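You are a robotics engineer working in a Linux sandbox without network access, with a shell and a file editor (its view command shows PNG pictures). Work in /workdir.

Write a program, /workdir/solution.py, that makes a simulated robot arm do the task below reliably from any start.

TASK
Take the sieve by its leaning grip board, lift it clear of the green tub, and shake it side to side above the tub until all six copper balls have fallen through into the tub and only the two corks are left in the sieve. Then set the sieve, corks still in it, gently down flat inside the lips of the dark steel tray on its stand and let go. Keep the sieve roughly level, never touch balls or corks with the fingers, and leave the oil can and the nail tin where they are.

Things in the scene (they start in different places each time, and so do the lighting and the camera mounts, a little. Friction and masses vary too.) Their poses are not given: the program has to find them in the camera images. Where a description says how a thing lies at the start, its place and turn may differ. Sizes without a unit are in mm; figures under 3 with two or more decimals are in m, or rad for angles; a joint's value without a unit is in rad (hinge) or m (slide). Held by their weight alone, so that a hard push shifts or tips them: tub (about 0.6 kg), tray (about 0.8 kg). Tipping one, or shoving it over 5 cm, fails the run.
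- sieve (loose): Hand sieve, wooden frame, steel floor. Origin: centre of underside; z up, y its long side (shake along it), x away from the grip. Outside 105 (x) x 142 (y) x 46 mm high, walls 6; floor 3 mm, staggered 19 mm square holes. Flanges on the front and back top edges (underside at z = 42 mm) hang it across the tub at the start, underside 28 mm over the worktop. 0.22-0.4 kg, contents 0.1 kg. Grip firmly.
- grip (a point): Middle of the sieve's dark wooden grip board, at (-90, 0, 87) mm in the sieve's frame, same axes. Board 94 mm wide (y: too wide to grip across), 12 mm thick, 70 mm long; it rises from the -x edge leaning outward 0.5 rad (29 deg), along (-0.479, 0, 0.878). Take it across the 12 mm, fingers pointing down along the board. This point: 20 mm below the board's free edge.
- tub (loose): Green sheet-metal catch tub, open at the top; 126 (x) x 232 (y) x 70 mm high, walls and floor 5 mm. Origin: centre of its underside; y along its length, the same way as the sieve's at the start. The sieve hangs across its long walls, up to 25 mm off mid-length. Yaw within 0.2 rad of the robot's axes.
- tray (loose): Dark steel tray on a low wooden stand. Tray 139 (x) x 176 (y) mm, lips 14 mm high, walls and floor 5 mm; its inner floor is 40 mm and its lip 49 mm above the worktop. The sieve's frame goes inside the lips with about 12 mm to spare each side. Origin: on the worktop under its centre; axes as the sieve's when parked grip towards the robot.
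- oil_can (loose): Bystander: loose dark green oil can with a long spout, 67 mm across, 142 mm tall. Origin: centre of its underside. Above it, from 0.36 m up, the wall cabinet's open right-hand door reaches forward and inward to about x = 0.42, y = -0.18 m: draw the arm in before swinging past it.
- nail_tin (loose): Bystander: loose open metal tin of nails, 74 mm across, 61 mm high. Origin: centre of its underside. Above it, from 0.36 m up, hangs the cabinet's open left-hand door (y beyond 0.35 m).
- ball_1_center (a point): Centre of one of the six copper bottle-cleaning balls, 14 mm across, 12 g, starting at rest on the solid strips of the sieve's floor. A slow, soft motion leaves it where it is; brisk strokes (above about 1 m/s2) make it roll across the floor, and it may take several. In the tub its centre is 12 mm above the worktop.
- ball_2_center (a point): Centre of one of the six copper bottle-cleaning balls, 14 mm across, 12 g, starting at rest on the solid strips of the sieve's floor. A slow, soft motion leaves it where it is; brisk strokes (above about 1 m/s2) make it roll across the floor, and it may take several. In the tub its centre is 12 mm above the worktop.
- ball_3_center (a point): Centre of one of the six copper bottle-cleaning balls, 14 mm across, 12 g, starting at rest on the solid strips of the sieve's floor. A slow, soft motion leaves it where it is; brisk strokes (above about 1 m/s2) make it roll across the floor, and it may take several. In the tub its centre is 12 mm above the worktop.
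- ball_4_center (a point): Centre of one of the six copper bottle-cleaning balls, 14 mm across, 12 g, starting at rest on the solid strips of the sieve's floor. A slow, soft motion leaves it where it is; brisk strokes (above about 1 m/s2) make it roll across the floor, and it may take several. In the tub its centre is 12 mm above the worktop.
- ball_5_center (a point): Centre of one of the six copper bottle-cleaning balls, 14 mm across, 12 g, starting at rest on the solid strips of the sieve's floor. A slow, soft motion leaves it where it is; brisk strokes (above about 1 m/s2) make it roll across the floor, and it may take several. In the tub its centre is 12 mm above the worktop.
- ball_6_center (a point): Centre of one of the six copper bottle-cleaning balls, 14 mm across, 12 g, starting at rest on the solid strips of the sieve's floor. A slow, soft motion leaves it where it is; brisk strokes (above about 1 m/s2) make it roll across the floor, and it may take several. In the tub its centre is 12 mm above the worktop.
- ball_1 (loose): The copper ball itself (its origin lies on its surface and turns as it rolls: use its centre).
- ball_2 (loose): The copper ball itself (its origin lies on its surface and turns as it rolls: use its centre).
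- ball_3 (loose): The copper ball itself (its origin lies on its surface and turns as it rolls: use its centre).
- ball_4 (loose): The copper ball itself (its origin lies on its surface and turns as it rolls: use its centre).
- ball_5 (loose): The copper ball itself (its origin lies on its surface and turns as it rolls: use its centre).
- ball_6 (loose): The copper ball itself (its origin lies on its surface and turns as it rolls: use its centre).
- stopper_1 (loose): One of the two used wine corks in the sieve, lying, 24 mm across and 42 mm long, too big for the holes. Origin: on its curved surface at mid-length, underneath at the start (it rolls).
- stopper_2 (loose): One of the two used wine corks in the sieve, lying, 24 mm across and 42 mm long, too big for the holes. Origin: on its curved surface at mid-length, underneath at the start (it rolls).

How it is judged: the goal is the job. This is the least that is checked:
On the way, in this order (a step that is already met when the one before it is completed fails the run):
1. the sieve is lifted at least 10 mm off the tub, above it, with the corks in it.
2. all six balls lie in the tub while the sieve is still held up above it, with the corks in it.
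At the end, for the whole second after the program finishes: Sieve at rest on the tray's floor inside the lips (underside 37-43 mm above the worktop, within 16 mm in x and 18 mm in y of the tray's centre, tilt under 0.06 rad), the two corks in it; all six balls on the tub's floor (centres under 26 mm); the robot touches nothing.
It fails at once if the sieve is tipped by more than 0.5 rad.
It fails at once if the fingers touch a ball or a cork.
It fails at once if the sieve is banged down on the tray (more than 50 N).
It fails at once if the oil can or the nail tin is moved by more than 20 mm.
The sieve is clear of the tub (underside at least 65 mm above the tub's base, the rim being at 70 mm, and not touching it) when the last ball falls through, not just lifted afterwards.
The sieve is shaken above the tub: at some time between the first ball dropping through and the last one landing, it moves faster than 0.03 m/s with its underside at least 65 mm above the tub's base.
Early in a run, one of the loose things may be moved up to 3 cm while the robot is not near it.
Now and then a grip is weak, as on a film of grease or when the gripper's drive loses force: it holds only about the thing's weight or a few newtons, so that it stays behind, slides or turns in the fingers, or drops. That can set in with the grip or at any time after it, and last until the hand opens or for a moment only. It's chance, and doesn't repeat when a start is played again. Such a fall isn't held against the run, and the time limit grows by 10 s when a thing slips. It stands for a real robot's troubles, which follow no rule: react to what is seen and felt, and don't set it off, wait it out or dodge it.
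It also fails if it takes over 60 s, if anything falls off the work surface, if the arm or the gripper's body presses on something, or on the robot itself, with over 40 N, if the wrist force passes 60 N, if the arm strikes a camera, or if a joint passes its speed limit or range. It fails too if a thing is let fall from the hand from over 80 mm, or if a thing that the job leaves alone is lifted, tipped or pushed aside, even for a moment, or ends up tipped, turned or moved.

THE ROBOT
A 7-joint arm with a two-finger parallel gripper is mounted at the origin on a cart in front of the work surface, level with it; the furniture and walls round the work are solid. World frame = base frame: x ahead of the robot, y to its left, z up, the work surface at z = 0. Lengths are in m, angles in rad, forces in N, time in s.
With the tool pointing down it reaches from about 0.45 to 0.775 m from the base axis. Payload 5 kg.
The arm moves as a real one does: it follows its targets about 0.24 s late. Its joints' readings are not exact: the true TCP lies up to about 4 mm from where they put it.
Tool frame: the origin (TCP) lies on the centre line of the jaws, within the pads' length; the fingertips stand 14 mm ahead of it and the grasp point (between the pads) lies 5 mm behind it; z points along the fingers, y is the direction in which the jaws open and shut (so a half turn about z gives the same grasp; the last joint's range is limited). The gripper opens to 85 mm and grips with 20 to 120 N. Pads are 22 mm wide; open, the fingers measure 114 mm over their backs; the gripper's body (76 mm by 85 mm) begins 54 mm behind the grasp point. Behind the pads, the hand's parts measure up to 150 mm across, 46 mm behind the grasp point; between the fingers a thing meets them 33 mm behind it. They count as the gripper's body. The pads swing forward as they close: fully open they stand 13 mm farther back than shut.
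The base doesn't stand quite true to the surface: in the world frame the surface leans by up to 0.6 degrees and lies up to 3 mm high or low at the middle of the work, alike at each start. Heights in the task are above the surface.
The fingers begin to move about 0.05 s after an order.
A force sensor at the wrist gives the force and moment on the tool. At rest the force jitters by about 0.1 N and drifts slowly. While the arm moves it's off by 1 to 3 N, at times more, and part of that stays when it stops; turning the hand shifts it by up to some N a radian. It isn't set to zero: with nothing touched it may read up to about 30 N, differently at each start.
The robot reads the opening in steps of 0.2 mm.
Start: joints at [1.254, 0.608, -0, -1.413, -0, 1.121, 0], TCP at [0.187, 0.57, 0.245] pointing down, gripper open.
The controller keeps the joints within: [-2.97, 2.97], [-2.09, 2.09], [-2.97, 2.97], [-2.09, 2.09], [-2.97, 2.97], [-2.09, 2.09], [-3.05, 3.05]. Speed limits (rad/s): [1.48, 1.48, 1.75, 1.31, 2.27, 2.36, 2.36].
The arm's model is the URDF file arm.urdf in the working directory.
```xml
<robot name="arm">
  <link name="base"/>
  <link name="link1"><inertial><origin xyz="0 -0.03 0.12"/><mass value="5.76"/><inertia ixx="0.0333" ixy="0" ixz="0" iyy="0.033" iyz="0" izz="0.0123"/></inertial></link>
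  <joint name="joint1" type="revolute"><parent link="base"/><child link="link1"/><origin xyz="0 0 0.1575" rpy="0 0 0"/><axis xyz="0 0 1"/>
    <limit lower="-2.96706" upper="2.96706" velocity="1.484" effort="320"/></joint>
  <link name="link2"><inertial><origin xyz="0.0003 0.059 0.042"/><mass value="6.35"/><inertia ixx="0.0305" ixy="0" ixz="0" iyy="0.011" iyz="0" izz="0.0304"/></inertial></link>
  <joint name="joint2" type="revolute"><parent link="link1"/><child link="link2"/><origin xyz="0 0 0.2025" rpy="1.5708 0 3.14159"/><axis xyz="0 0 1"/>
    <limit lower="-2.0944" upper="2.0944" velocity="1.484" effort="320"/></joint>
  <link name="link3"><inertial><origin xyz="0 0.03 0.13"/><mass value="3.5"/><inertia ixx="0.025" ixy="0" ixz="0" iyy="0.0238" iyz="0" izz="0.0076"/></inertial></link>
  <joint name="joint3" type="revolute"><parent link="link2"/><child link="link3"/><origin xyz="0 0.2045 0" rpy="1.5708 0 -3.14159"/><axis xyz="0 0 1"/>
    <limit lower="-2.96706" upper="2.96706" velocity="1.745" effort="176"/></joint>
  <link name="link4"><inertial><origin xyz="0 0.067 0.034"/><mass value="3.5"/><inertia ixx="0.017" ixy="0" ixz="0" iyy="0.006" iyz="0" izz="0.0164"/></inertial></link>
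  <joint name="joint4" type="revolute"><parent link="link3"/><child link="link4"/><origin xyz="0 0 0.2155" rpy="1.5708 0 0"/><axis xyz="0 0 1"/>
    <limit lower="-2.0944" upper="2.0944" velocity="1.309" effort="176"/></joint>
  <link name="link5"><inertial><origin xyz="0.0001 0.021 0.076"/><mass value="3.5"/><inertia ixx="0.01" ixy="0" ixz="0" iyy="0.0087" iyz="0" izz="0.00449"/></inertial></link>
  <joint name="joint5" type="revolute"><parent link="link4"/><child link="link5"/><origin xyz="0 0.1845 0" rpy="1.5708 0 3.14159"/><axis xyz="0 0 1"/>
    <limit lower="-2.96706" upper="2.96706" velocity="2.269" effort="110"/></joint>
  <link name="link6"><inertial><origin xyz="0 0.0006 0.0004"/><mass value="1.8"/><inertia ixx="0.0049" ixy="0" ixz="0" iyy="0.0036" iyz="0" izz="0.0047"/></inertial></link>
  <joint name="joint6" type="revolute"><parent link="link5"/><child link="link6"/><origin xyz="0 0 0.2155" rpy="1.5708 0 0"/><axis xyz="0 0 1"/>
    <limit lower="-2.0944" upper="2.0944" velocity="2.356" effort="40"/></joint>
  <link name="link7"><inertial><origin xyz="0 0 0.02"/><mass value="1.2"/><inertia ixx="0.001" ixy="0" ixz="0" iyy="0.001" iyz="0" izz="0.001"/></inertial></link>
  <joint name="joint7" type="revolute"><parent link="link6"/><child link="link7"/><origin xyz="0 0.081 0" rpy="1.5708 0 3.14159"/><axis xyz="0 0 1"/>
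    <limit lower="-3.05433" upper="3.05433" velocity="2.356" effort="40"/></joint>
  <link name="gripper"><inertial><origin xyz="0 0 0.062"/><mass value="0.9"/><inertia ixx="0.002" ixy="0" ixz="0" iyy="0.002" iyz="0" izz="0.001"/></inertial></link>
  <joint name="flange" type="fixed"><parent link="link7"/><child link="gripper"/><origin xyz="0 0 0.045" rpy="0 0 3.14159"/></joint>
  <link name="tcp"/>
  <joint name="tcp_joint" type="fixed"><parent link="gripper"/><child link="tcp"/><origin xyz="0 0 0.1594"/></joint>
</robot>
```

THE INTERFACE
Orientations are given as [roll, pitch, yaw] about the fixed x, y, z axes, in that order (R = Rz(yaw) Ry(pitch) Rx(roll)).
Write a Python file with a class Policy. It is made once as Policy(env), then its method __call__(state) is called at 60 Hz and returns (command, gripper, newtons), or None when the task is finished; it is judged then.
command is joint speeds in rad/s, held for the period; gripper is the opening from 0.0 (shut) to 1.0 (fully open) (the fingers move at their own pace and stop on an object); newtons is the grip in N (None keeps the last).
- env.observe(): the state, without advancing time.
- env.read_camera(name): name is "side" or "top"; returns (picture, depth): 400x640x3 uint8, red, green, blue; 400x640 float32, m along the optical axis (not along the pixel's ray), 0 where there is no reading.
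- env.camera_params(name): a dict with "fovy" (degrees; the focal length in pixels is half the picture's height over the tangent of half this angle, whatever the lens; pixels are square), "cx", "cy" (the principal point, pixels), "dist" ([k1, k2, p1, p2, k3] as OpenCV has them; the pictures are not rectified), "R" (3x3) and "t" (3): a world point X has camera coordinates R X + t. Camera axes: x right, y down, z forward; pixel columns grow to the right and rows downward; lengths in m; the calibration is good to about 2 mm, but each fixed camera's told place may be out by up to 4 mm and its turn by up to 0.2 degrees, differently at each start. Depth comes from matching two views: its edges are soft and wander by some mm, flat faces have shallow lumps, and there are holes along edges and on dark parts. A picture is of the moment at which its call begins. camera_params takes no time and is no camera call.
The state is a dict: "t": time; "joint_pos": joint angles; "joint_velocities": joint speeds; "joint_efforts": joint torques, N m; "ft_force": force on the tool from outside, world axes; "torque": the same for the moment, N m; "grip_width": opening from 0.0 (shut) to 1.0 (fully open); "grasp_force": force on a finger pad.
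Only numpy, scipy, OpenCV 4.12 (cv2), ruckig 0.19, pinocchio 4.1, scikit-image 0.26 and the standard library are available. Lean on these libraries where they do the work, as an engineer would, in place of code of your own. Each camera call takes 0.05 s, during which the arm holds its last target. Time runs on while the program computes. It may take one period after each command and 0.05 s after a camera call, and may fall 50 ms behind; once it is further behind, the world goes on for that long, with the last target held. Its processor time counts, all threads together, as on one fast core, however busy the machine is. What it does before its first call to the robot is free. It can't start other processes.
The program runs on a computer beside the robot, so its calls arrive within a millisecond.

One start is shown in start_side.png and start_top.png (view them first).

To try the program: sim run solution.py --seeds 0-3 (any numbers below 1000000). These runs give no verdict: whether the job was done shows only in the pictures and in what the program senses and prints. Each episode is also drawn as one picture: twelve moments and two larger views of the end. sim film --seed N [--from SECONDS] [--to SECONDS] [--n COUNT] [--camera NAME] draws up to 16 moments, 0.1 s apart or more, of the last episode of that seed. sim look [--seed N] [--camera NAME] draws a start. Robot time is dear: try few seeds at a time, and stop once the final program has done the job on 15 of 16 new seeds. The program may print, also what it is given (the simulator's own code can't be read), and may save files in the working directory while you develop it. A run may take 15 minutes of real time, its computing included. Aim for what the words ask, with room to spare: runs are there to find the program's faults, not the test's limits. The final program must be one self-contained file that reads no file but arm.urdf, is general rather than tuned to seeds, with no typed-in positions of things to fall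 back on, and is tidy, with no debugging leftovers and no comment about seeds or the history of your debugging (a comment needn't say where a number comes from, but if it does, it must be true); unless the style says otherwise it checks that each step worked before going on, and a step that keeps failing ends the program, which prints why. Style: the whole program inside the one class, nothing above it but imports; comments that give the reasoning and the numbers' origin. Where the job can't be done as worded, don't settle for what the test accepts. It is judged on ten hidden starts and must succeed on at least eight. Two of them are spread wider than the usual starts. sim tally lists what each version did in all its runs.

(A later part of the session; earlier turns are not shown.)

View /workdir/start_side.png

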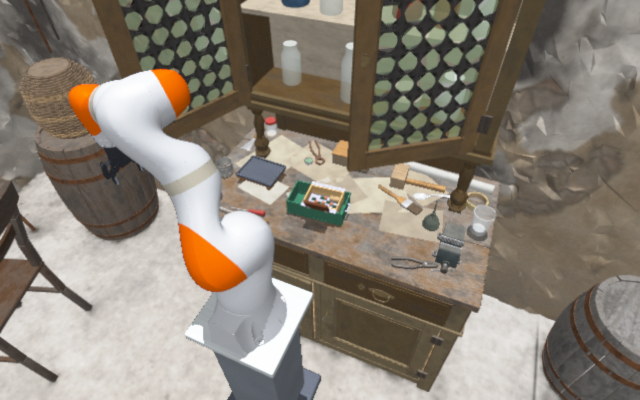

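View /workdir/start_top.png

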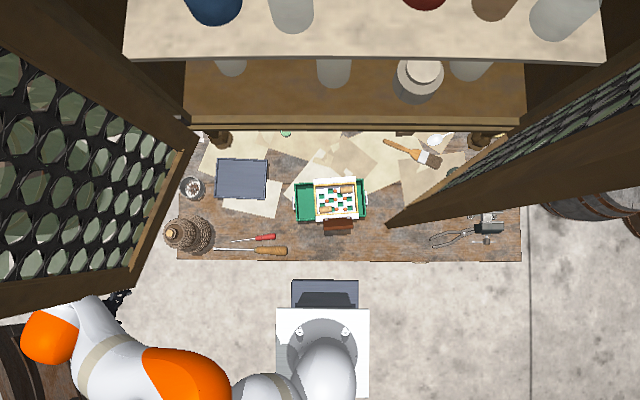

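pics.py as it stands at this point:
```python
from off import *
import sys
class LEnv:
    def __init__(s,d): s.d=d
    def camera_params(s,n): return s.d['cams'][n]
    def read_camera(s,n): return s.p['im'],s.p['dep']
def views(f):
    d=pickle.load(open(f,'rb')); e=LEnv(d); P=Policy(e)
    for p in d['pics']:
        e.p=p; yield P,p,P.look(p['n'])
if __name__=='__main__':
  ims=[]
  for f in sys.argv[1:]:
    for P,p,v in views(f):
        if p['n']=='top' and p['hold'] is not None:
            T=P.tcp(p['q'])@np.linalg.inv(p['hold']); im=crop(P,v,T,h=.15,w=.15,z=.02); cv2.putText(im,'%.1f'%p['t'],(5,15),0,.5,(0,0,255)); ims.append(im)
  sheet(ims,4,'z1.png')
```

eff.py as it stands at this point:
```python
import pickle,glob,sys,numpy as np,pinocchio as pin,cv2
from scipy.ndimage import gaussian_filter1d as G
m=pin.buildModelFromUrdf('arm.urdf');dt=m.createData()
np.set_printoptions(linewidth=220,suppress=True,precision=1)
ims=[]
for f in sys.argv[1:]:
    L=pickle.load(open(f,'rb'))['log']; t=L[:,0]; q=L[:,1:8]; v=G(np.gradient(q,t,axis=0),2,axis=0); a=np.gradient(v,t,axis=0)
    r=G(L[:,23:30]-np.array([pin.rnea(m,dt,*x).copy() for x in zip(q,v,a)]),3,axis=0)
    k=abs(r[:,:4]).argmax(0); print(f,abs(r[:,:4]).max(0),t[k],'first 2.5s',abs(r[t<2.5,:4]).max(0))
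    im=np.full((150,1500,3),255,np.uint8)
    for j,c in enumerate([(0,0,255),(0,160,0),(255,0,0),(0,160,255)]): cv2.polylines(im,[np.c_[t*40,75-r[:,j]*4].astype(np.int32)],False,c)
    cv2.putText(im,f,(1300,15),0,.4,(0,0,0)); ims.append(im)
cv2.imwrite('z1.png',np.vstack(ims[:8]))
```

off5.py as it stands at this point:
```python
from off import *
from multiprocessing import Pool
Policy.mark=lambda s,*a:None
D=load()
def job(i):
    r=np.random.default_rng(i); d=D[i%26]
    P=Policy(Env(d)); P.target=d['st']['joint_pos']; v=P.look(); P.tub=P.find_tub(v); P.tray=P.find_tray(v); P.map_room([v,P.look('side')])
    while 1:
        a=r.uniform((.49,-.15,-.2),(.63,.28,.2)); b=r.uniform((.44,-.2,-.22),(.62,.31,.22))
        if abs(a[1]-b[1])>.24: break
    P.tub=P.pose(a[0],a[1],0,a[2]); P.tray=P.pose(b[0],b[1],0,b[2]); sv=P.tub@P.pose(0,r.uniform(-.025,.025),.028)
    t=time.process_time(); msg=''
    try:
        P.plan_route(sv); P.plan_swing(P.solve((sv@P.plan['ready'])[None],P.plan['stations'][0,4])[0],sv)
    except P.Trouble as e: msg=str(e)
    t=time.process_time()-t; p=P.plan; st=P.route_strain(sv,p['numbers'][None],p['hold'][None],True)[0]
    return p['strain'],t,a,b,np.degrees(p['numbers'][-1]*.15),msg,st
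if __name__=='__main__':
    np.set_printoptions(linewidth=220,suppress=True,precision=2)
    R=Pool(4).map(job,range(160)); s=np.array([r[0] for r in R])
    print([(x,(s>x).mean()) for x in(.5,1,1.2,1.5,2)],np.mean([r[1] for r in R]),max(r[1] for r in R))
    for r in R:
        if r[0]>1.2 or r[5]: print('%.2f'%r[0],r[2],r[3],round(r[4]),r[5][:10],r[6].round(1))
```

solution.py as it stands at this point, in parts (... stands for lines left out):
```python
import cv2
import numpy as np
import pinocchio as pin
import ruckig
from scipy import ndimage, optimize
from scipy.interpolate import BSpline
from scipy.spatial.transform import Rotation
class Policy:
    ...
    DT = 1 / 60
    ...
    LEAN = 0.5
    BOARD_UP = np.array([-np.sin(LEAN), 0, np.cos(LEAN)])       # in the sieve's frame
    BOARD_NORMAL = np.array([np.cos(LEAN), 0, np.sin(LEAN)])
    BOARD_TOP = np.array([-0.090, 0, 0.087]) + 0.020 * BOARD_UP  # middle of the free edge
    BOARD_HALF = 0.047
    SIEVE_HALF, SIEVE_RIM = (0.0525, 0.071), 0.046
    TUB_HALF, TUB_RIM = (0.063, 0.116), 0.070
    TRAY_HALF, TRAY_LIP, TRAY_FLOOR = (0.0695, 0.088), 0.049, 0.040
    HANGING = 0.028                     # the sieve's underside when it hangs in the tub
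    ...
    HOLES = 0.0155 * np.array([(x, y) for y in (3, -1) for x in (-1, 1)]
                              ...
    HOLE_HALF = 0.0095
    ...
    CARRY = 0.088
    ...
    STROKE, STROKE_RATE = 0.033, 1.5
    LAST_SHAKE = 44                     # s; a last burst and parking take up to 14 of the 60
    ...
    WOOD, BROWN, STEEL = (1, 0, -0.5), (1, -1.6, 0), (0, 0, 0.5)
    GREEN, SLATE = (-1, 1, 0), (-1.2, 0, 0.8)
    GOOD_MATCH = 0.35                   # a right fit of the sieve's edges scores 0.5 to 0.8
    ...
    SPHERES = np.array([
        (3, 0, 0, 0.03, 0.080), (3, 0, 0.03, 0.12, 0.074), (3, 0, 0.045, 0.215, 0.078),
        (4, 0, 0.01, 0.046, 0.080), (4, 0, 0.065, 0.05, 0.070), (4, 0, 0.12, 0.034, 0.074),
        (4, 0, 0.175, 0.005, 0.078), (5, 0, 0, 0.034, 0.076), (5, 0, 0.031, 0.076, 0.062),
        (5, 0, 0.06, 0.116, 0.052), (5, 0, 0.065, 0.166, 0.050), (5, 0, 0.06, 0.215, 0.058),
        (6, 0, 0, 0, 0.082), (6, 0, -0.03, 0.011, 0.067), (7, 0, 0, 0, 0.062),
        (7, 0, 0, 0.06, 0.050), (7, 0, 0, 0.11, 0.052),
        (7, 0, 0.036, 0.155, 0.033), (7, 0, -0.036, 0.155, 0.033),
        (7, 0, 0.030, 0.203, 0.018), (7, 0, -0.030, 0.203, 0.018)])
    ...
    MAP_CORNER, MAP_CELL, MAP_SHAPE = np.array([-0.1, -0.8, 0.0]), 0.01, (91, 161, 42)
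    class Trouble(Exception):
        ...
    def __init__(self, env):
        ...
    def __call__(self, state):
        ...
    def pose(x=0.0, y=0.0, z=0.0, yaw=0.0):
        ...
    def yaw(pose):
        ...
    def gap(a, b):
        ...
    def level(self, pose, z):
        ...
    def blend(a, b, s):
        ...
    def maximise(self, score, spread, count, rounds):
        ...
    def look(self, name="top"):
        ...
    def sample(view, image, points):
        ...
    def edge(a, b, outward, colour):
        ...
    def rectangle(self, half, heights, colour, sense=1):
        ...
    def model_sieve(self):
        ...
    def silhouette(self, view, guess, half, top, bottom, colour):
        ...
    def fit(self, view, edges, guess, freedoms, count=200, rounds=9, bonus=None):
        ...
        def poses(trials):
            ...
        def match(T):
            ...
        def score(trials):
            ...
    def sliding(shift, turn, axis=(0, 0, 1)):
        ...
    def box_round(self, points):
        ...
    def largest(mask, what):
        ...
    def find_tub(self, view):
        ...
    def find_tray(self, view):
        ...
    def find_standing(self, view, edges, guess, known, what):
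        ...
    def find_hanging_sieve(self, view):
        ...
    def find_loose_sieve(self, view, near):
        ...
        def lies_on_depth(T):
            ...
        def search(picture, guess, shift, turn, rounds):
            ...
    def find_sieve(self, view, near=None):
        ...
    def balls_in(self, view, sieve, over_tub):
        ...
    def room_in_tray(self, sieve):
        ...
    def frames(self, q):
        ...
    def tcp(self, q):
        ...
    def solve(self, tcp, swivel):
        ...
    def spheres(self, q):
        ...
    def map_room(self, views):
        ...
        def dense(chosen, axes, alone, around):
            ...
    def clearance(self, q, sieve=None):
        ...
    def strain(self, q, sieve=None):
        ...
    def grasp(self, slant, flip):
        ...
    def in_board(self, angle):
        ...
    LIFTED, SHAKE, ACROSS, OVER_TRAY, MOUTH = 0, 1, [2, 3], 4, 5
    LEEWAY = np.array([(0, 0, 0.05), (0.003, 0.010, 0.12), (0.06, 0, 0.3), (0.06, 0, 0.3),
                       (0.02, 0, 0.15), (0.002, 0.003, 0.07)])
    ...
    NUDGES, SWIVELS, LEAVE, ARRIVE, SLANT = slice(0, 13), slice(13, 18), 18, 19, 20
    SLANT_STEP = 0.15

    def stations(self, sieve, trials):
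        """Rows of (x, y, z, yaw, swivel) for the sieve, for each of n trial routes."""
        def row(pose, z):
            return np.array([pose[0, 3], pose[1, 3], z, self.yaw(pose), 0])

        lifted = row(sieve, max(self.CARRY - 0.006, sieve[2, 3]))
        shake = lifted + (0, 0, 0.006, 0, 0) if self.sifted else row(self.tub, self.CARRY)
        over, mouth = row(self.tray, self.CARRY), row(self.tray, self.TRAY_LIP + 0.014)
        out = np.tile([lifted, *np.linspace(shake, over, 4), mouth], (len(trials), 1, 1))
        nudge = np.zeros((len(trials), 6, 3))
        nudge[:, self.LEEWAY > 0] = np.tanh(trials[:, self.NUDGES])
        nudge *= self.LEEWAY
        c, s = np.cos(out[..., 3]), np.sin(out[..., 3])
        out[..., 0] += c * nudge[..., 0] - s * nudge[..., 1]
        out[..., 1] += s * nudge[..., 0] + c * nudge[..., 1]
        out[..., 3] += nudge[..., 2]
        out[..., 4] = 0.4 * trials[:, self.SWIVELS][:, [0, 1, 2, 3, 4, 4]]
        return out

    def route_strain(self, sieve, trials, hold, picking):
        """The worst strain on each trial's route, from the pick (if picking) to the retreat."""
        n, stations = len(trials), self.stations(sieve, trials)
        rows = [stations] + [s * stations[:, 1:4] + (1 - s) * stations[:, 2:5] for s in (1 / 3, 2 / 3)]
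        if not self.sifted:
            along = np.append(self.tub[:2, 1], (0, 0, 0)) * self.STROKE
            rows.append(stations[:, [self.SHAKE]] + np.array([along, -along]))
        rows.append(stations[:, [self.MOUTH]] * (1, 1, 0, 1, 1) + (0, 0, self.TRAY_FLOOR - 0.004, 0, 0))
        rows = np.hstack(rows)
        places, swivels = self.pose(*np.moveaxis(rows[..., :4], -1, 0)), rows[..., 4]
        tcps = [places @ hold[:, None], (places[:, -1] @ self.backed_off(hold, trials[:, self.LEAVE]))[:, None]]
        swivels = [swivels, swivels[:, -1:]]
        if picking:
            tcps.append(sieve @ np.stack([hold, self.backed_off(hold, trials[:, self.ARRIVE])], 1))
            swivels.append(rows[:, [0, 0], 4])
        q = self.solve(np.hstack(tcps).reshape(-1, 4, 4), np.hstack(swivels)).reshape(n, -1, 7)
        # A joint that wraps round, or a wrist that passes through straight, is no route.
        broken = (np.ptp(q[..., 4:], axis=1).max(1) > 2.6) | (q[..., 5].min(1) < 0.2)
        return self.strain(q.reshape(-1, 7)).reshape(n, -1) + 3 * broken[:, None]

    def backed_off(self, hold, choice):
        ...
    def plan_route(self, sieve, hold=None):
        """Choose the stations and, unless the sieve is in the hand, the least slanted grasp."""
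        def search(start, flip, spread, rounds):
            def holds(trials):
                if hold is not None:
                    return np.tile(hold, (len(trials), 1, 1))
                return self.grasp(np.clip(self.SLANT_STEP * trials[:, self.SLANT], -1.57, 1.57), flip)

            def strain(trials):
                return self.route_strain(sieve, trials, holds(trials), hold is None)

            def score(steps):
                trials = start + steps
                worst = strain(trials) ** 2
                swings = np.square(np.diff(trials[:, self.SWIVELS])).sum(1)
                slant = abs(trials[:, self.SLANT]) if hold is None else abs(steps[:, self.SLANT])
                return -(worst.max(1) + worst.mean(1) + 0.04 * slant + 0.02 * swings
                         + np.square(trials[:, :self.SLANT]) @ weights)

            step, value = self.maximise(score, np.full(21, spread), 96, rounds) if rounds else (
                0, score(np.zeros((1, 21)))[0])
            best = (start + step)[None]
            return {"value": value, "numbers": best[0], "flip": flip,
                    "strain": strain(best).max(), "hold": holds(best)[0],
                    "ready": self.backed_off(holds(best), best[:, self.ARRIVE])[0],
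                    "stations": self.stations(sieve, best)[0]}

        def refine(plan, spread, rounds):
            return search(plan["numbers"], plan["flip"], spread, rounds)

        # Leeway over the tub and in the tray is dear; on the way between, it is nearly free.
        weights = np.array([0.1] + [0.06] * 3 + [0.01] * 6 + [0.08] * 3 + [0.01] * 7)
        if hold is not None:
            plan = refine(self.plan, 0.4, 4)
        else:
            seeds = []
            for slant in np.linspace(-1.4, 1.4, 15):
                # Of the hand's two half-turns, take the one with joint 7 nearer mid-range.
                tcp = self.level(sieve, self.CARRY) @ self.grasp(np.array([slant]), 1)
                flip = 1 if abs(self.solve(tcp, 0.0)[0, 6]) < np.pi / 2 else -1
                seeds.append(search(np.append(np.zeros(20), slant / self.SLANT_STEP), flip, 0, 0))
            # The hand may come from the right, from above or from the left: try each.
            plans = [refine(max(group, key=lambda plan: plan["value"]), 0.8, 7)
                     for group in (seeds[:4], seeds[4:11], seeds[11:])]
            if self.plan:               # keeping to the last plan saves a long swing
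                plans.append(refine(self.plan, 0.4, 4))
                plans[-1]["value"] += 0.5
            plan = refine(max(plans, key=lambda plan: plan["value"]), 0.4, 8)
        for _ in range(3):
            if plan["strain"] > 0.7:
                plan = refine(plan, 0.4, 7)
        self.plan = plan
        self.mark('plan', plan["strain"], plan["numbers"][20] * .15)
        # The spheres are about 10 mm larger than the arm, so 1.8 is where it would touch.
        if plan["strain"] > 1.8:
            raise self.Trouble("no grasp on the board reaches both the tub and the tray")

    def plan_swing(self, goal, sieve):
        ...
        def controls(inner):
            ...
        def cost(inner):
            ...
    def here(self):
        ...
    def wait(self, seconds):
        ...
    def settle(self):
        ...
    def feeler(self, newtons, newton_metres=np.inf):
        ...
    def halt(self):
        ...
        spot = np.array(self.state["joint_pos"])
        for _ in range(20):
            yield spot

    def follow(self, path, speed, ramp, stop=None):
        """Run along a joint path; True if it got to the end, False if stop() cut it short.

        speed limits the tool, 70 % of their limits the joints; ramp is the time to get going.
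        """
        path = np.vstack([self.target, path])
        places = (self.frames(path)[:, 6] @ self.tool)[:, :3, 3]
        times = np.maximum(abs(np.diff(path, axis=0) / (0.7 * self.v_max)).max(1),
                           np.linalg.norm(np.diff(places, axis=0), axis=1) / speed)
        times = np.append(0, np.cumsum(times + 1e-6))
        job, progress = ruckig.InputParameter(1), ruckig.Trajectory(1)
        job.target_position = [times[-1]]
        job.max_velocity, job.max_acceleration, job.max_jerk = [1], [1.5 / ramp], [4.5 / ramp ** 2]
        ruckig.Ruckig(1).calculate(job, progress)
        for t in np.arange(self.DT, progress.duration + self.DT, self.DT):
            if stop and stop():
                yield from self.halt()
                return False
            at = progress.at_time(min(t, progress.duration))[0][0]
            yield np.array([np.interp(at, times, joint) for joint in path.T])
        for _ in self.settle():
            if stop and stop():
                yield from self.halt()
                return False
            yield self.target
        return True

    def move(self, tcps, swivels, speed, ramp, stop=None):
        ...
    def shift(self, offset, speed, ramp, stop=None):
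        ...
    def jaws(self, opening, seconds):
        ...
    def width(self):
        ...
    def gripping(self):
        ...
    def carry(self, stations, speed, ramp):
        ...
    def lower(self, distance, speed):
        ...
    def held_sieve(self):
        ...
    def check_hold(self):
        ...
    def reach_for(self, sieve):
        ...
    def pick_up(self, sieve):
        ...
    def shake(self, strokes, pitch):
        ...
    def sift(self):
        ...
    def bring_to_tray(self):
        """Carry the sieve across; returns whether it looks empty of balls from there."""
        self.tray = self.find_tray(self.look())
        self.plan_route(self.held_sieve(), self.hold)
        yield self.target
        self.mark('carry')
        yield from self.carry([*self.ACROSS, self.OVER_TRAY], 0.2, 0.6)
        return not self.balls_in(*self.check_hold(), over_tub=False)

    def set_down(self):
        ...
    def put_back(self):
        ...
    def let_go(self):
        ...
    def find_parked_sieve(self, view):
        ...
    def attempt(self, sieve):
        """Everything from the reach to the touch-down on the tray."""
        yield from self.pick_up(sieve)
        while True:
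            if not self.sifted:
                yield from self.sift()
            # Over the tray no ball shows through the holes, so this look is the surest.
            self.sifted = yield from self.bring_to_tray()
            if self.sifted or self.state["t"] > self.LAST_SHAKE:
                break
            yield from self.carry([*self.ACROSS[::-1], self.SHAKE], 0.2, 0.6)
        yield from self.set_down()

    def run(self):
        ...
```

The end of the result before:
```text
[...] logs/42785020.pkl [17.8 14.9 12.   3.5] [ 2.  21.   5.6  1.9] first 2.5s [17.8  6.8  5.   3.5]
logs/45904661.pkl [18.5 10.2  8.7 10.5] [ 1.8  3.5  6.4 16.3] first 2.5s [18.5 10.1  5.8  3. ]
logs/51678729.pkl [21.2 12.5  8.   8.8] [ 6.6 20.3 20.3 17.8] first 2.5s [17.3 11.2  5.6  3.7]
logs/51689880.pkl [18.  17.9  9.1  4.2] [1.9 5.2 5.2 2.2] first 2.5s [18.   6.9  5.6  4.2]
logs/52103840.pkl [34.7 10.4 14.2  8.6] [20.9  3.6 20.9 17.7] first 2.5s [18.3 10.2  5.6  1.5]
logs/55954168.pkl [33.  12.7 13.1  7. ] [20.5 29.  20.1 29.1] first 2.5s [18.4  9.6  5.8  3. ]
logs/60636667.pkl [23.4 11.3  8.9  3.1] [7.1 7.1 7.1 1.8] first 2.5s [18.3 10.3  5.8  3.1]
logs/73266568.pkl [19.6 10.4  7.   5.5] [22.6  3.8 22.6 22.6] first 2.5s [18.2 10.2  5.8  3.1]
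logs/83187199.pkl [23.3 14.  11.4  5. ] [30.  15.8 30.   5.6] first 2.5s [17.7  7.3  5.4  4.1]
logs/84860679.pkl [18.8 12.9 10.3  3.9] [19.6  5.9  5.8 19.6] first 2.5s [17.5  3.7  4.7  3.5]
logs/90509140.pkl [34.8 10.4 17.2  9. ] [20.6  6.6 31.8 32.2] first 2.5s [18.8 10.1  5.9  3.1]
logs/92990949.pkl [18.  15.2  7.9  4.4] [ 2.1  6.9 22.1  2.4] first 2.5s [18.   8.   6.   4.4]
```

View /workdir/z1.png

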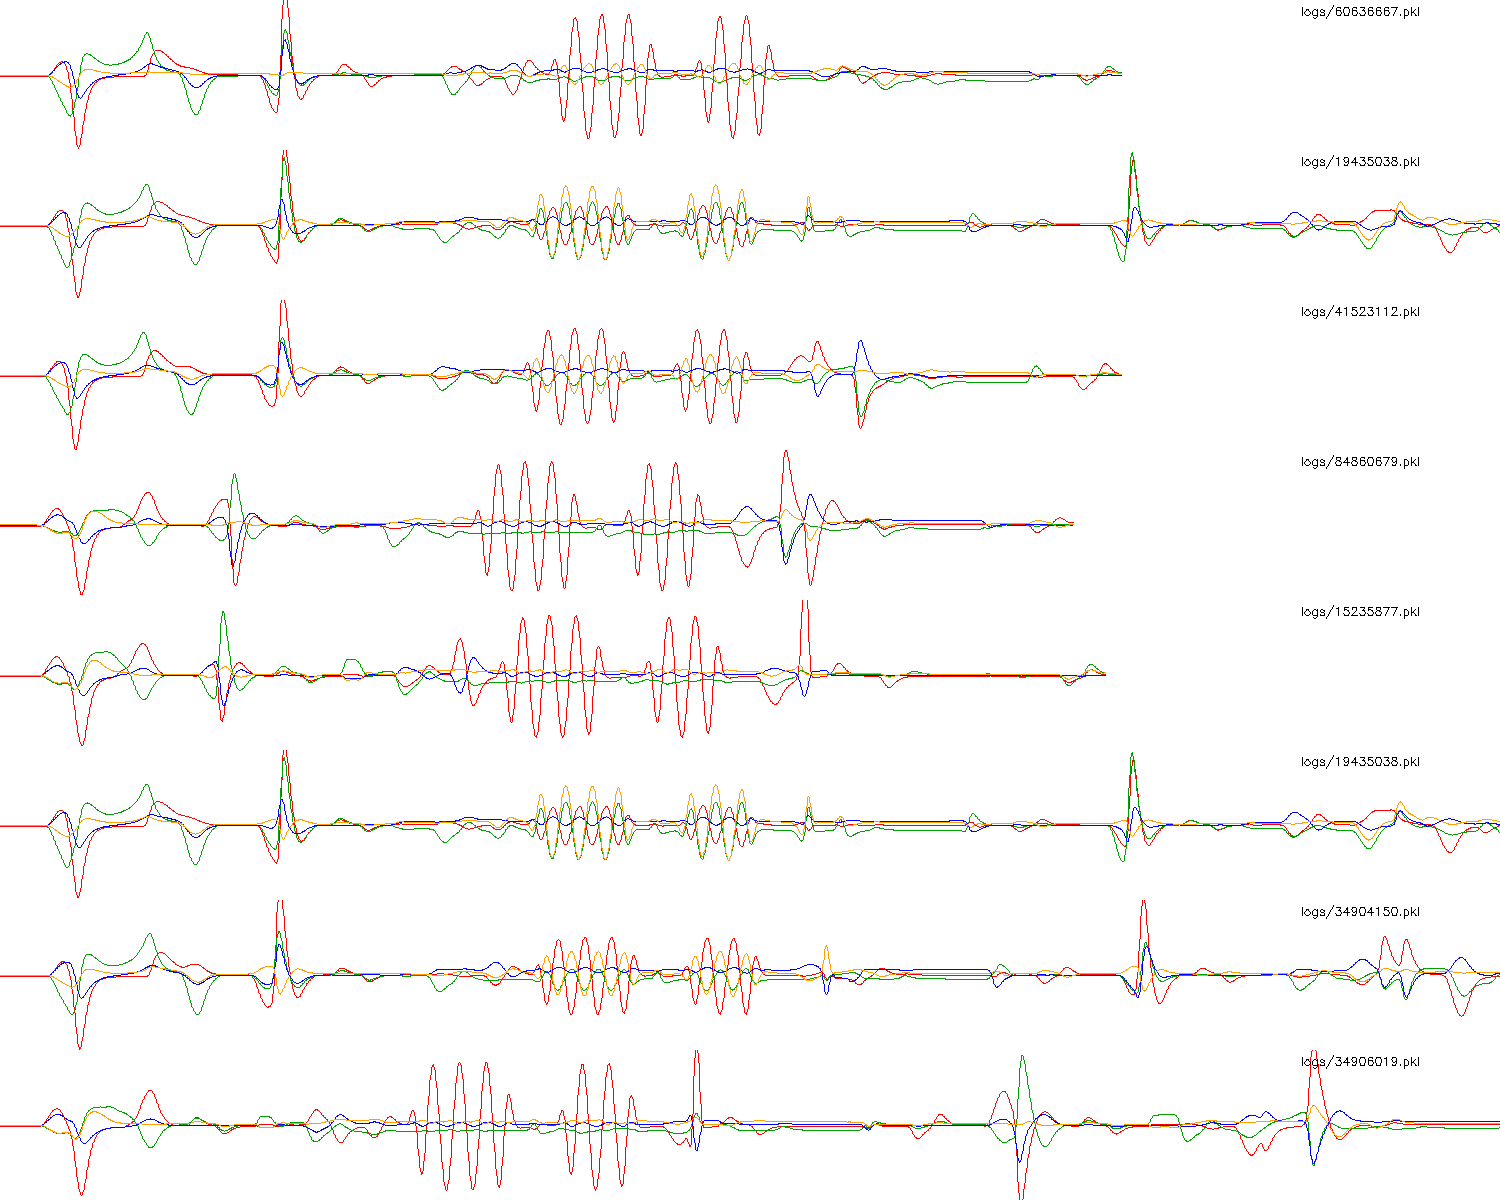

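```bash
cd /workdir; cat > eff.py <<'E'
from pics import *
import pinocchio as pin
from scipy.ndimage import gaussian_filter1d as G
Policy.mark=lambda s,*a:None
m=pin.buildModelFromUrdf('arm.urdf');dt=m.createData()
np.set_printoptions(linewidth=220,suppress=True,precision=1)
ims=[]
for f in sys.argv[1:]:
    d=pickle.load(open(f,'rb')); L=d['log']; t=np.arange(0,L[-1,0],1/60); L=np.array([np.interp(t,L[:,0],c) for c in L.T]).T
    q=L[:,1:8]; v=np.gradient(q,t,axis=0); a=np.gradient(v,t,axis=0)
    r=G(L[:,23:30]-np.array([pin.rnea(m,dt,*x).copy() for x in zip(q,v,a)]),3,axis=0)
    for j in range(7):
        B=G(np.c_[a[:,j],v[:,j],np.gradient(a[:,j],t),np.tanh(v[:,j]*100)],3,axis=0); r[:,j]-=B@np.linalg.lstsq(B,r[:,j],rcond=None)[0]
    V=list(views(f)); P=V[0][0]; P.target=q[0]; P.tub,P.tray=V[1][1]['tub'],V[1][1]['tray']; P.map_room([V[0][2],V[1][2]]); P.tray=V[-1][1]['tray']
    c=P.clearance(q)[:,:15]; c0=c.min(1); k=90+60+c0[150:].argmin()
    s='%s resid %s clr %.0f at %.1f sph %d'%(f,abs(r[:,:4]).max(0),c0[k]*1e3,t[k],c[k].argmin())
    tc=[x for x,n in d['marks'] if n=='carry']
    if tc:
        h=[p['hold'] for _,p,_ in V if p['t']<tc[0] and p['hold'] is not None][-1]; te=min(x for x,n in d['marks'] if x>tc[0]); mm=(t>tc[0])&(t<te)
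        T=P.frames(q[mm])[:,6]@P.tool@np.linalg.inv(h); s+=' carry z %.0f tilt %.3f'%(T[:,2,3].min()*1e3,np.arccos(T[:,2,2].min()))
    print(s,'qmax',(abs(q).max(0)-P.q_max).max().round(3))
    im=np.full((120,1500,3),255,np.uint8)
    for j,c in enumerate([(0,0,255),(0,160,0),(255,0,0),(0,160,255)]): cv2.polylines(im,[np.c_[t*40,60-r[:,j]*8].astype(np.int32)],False,c)
    cv2.putText(im,f,(1300,15),0,.4,(0,0,0)); ims.append(im)
cv2.imwrite('z2.png',np.vstack(ims[:8]))
E
python3 eff.py logs/60636667.pkl logs/19435038.pkl logs/41523112.pkl logs/84860679.pkl logs/4[25]*.pkl logs/3490*.pkl logs/[579]*.pkl
```

```text
logs/60636667.pkl resid [0.5 1.6 1.6 0.5] clr 8 at 26.0 sph 12 carry z 88 tilt 0.002 qmax 0.0
logs/19435038.pkl resid [0.9 3.7 1.7 1.3] clr -2 at 35.6 sph 13 carry z 88 tilt 0.002 qmax -0.002
logs/41523112.pkl resid [0.6 3.1 1.4 0.8] clr 7 at 20.7 sph 7 carry z 84 tilt 0.016 qmax -0.019
logs/84860679.pkl resid [0.6 2.4 1.3 1.3] clr 9 at 19.2 sph 7 carry z 86 tilt 0.016 qmax -0.022
logs/42779252.pkl resid [0.8 4.4 2.9 1.4] clr 12 at 35.3 sph 7 carry z 88 tilt 0.003 qmax -0.028
logs/42785020.pkl resid [0.8 5.2 1.4 2. ] clr 6 at 20.1 sph 7 carry z 86 tilt 0.020 qmax -0.022
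logs/45904661.pkl resid [1.1 3.3 1.6 0.9] clr 13 at 29.8 sph 7 carry z 86 tilt 0.015 qmax -0.031
logs/34904150.pkl resid [1.  3.5 3.3 1.5] clr 8 at 35.4 sph 7 carry z 88 tilt 0.003 qmax -0.019
logs/34906019.pkl resid [3.2 2.7 1.3 1. ] clr 11 at 32.0 sph 7 carry z 88 tilt 0.003 qmax -0.001
logs/51678729.pkl resid [ 1.1 10.2  2.5  2. ] clr 12 at 21.1 sph 7 qmax -0.029
logs/51689880.pkl resid [1.5 7.  3.9 0.8] clr 11 at 19.4 sph 7 qmax -0.021
logs/52103840.pkl resid [6.3 1.8 1.8 0.8] clr 39 at 28.7 sph 12 carry z 88 tilt 0.013 qmax -0.046
logs/55954168.pkl resid [5.3 4.2 1.6 1. ] clr 13 at 35.8 sph 7 carry z 86 tilt 0.012 qmax -0.027
logs/73266568.pkl resid [1.2 4.8 4.3 0.9] clr 26 at 33.8 sph 12 carry z 88 tilt 0.004 qmax -0.03
logs/90509140.pkl resid [8.3 1.9 1.4 1. ] clr -24 at 31.1 sph 7 carry z 88 tilt 0.011 qmax -0.032
logs/92990949.pkl resid [1.2 3.4 2.1 1.1] clr 37 at 19.4 sph 7 carry z 86 tilt 0.006 qmax -0.02
```

```bash
cd /workdir; python3 eff.py logs/90509140.pkl >/dev/null; python3 - <<'E'
s=open('part2.py').read()
s=s.replace("""        shake = lifted + (0, 0, 0.006, 0, 0) if self.sifted else row(self.tub, self.CARRY)
""","""        shake = lifted if self.sifted else row(self.tub, self.CARRY)
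""")
s=s.replace("row(sieve, max(self.CARRY - 0.006, sieve[2, 3]))","row(sieve, self.CARRY if self.sifted else self.CARRY - 0.006)")
s=s.replace("""[:, [0, 1, 2, 3, 4, 4]]
        return out
""","""[:, [0, 1, 2, 3, 4, 4]]
        if self.hold is not None:       # the route starts from where the elbow is
            out[:, self.LIFTED, 4] = self.swivel
        if self.sifted:
            out[:, self.SHAKE] = out[:, self.LIFTED]
        return out
""")
s=s.replace("rows = [stations] + [s * stations[:, 1:4] + (1 - s) * stations[:, 2:5] for s in (1 / 3, 2 / 3)]",
"rows = [stations, (stations[:, :1] + stations[:, 1:2]) / 2]\n        rows += [s * stations[:, 1:4] + (1 - s) * stations[:, 2:5] for s in (0.2, 0.4, 0.6, 0.8)]")
s=s.replace("0.04 * slant + 0.02 * swings","0.02 * slant + 0.025 * swings")
s=s.replace("""            plan = refine(self.plan, 0.4, 4)
        else""","""            plan = refine(self.plan, 0.4, 7)
        else""")
open('part2.py','w').write(s)
s=open('part3.py').read()
s=s.replace("""        speed limits the tool, 70 % of their limits the joints; ramp is the time to get going.
""","""        speed limits the tool; ramp is the time to get going. The joints use 70 % of their
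        limits, or 40 % with the sieve, since the lagging arm cuts corners the more the faster.
""")
s=s.replace("""        times = np.maximum(abs(np.diff(path, axis=0) / (0.7 * self.v_max)).max(1),""","""        share = 0.7 if self.hold is None else 0.4
        times = np.maximum(abs(np.diff(path, axis=0) / (share * self.v_max)).max(1),""")
s=s.replace("""            yield from self.carry([*self.ACROSS[::-1], self.SHAKE], 0.2, 0.6)
""","""            yield from self.carry([*self.ACROSS[::-1], self.SHAKE], 0.2, 0.6)
            self.plan_route(self.held_sieve(), self.hold)
""")
s=s.replace("""        self.tray = self.find_tray(self.look())
        self.plan_route(""","""        self.tray, self.sifted = self.find_tray(self.look()), True
        self.plan_route(""").replace('''"""Carry the sieve across; returns whether it looks empty of balls from there."""''','''"""Carry the sieve across, and look for balls where none can show through the holes."""''')
s=s.replace("        return not self.balls_in(*self.check_hold(), over_tub=False)","        self.sifted = not self.balls_in(*self.check_hold(), over_tub=False)")
s=s.replace("""            # Over the tray no ball shows through the holes, so this look is the surest.
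            self.sifted = yield from self.bring_to_tray()
""","""            yield from self.bring_to_tray()
""")
s=s.replace("yield from self.carry([*self.ACROSS, self.OVER_TRAY]","yield from self.carry([self.SHAKE, *self.ACROSS, self.OVER_TRAY]")
open('part3.py','w').write(s)
E
cat part[123].py > solution.py; OMP_NUM_THREADS=1 OPENBLAS_NUM_THREADS=1 python3 off5.py;  cat solution.py wrap.py > dev.py; sim run dev.py --seeds 20-23 | grep -v -E " (tub|tray|hold|creep|lift|close|off|hang) "
```

View /workdir/z2.png

```text
[(0.5, np.float64(0.83125)), (1, np.float64(0.08125)), (1.2, np.float64(0.0375)), (1.5, np.float64(0.0375)), (2, np.float64(0.01875))] 1.1045683754624995 1.4995480840000006
1.78 [ 0.62 -0.12  0.07] [ 0.53  0.15 -0.2 ] -74  [0.2 0.  0.  0.7 0.5 1.8 0.  0.  0.4 0.6 0.  0.2 0.7 0.  0.  1.  0.  0.  1.  0.  0.  0.7 0.7 1.8 0.2]
2.72 [ 0.61 -0.14 -0.01] [ 0.45  0.23 -0.11] 66 no grasp o [0.  0.  0.  0.3 2.7 2.6 0.  0.  0.2 2.7 0.  0.  2.  0.  0.  1.3 0.  0.  0.9 0.  0.  2.6 2.7 0.  0. ]
1.62 [ 0.49  0.25 -0.17] [ 0.62 -0.14 -0.17] -89  [1.6 0.5 0.6 0.  0.4 1.6 0.9 0.7 0.  0.  1.  0.  0.  0.9 0.  0.  0.9 0.1 0.  0.3 0.6 1.6 0.3 1.  0.6]
3.33 [ 0.59 -0.01  0.07] [ 0.44  0.26 -0.21] 55 no grasp o [0.  0.  0.  1.5 3.3 3.  0.  0.  1.1 3.3 0.  0.7 3.2 0.  0.2 2.9 0.  0.  2.2 0.  0.  2.9 3.2 0.  0. ]
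3.48 [ 0.5  -0.08  0.05] [ 0.46  0.3  -0.19] 77 no grasp o [0.  0.  0.  0.5 2.8 3.5 0.  0.  0.2 2.  0.  0.1 1.7 0.  0.  1.3 0.  0.  1.1 0.  0.  3.5 2.6 0.1 0. ]
1.77 [ 0.49  0.24 -0.03] [ 0.53 -0.18  0.2 ] -78  [1.7 0.5 0.1 0.  0.2 0.9 0.9 0.6 0.  0.  0.9 0.  0.  0.8 0.2 0.  0.6 0.2 0.  0.7 0.6 1.8 0.4 0.7 0.8]
seed 20: ran (29.61 s, 1.91 s of it while the program computed)
  peaks (forces smoothed over 0.04 s; joint_speed as a share of its limit): {'wrist_N': 7.05, 'joint_speed': 0.7}
  printed:
    0.00 plan 0.6103 -1.2206
    5.40 ready 0.6151 0.6149 [0. 0.] [0.0229 0.0002]
    5.40 plan 0.6168 -1.2004
    7.38 ready 0.6056 0.6056 [0.0003 0.0008] [0. 0.]
    8.93 close
    9.93 plan 0.5995 -1.18
    10.09 lift
    12.39 shake
    15.39 copper 20.9612
    16.29 shake
    18.82 copper 19.2304
    18.82 plan 0.5936 -1.1324
    18.99 carry
    22.89 copper 21.2328
    23.99 mouth 0.0098
    26.39 down 0.0427
    27.04 off
    28.26 parked 0.4252 0.0092 [-0.0004  0.0002  0.04    1.    ]
    28.26 copper 20.5533
    Done: the sieve is parked, and no ball is seen in it.
    logs/21280269.pkl T=28.3
seed 21: ran (27.08 s, 2.95 s of it while the program computed)
  peaks (forces smoothed over 0.04 s; joint_speed as a share of its limit): {'wrist_N': 6.36, 'joint_speed': 0.7}
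  printed:
    0.00 plan 1.137 -1.8625
    4.43 ready 0.5374 0.5375 [0.0003 0.006 ] [0.03   0.0043]
    4.43 plan 1.1336 -1.8318
    6.39 ready 0.5786 0.5785 [0. 0.] [0. 0.]
    8.04 close
    9.04 plan 1.1207 -1.7891
    9.44 lift
    11.86 shake
    14.89 copper 27.7755
    15.39 shake
    17.89 copper 25.9163
    17.89 plan 1.2031 -1.728
    18.32 carry
    22.38 copper 21.7587
    23.48 mouth 0.0105
    23.90 down 0.0628
    24.55 off
    25.73 parked 0.6351 0.0018 [ 0.0098 -0.0002  0.04    1.    ]
    25.73 copper 20.9166
    Done: the sieve is parked, and no ball is seen in it.
    logs/4648698.pkl T=25.7
seed 22: ran (30.67 s, 2.92 s of it while the program computed)
  peaks (forces smoothed over 0.04 s; joint_speed as a share of its limit): {'wrist_N': 6.03, 'joint_speed': 0.7}
  printed:
    0.00 plan 0.7358 -1.2375
    5.88 ready 0.6852 0.6853 [0.0005 0.0014] [0.0203 0.0027]
    5.88 plan 0.7251 -1.2308
    8.02 ready 0.6844 0.6843 [0. 0.] [0. 0.]
    9.55 close
    10.55 plan 0.698 -1.2723
    10.93 lift
    13.30 shake
    16.28 copper 25.8999
    17.22 shake
    19.75 copper 25.3537
    19.75 plan 0.748 -1.271
    20.10 carry
    23.77 copper 23.5644
    25.00 mouth 0.0115
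    27.47 down 0.0418
    28.12 off
    29.32 parked 0.6187 0.0109 [ 0.001  -0.0002  0.04    1.    ]
    29.32 copper 24.6004
    Done: the sieve is parked, and no ball is seen in it.
    logs/14401317.pkl T=29.3
seed 23: ran (36.08 s, 3.05 s of it while the program computed)
  peaks (forces smoothed over 0.04 s; joint_speed as a share of its limit): {'wrist_N': 9.68, 'joint_speed': 0.7}
  printed:
    0.00 plan 0.7194 -1.2299
    4.92 ready 0.7478 0.7479 [0.0001 0.0018] [0.0233 0.0015]
    4.92 plan 0.704 -1.2265
    6.87 ready 0.7413 0.7413 [0.0001 0.002 ] [0. 0.]
    8.57 close
    9.57 plan 0.6919 -1.2308
    9.72 lift
    12.02 shake
    15.02 copper 39.3741
    15.82 shake
    18.98 copper 34.8386
    19.22 shake
    22.37 copper 27.0254
    22.70 shake
    25.22 copper 29.1378
    25.22 plan 0.7295 -1.2653
    25.65 carry
    29.15 copper 24.814
    30.25 mouth 0.0119
    32.88 down 0.04
    33.53 off
    34.73 parked 0.7021 0.0112 [ 0.0005 -0.0003  0.04    1.    ]
    34.73 copper 24.0412
    Done: the sieve is parked, and no ball is seen in it.
    logs/14400709.pkl T=34.7
seed 20 drawn, picture: /workdir/pics/film_51_20.png
seed 21 drawn, picture: /workdir/pics/film_51_21.png
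seed 22 drawn, picture: /workdir/pics/film_51_22.png
seed 23 drawn, picture: /workdir/pics/film_51_23.png
4 run
```

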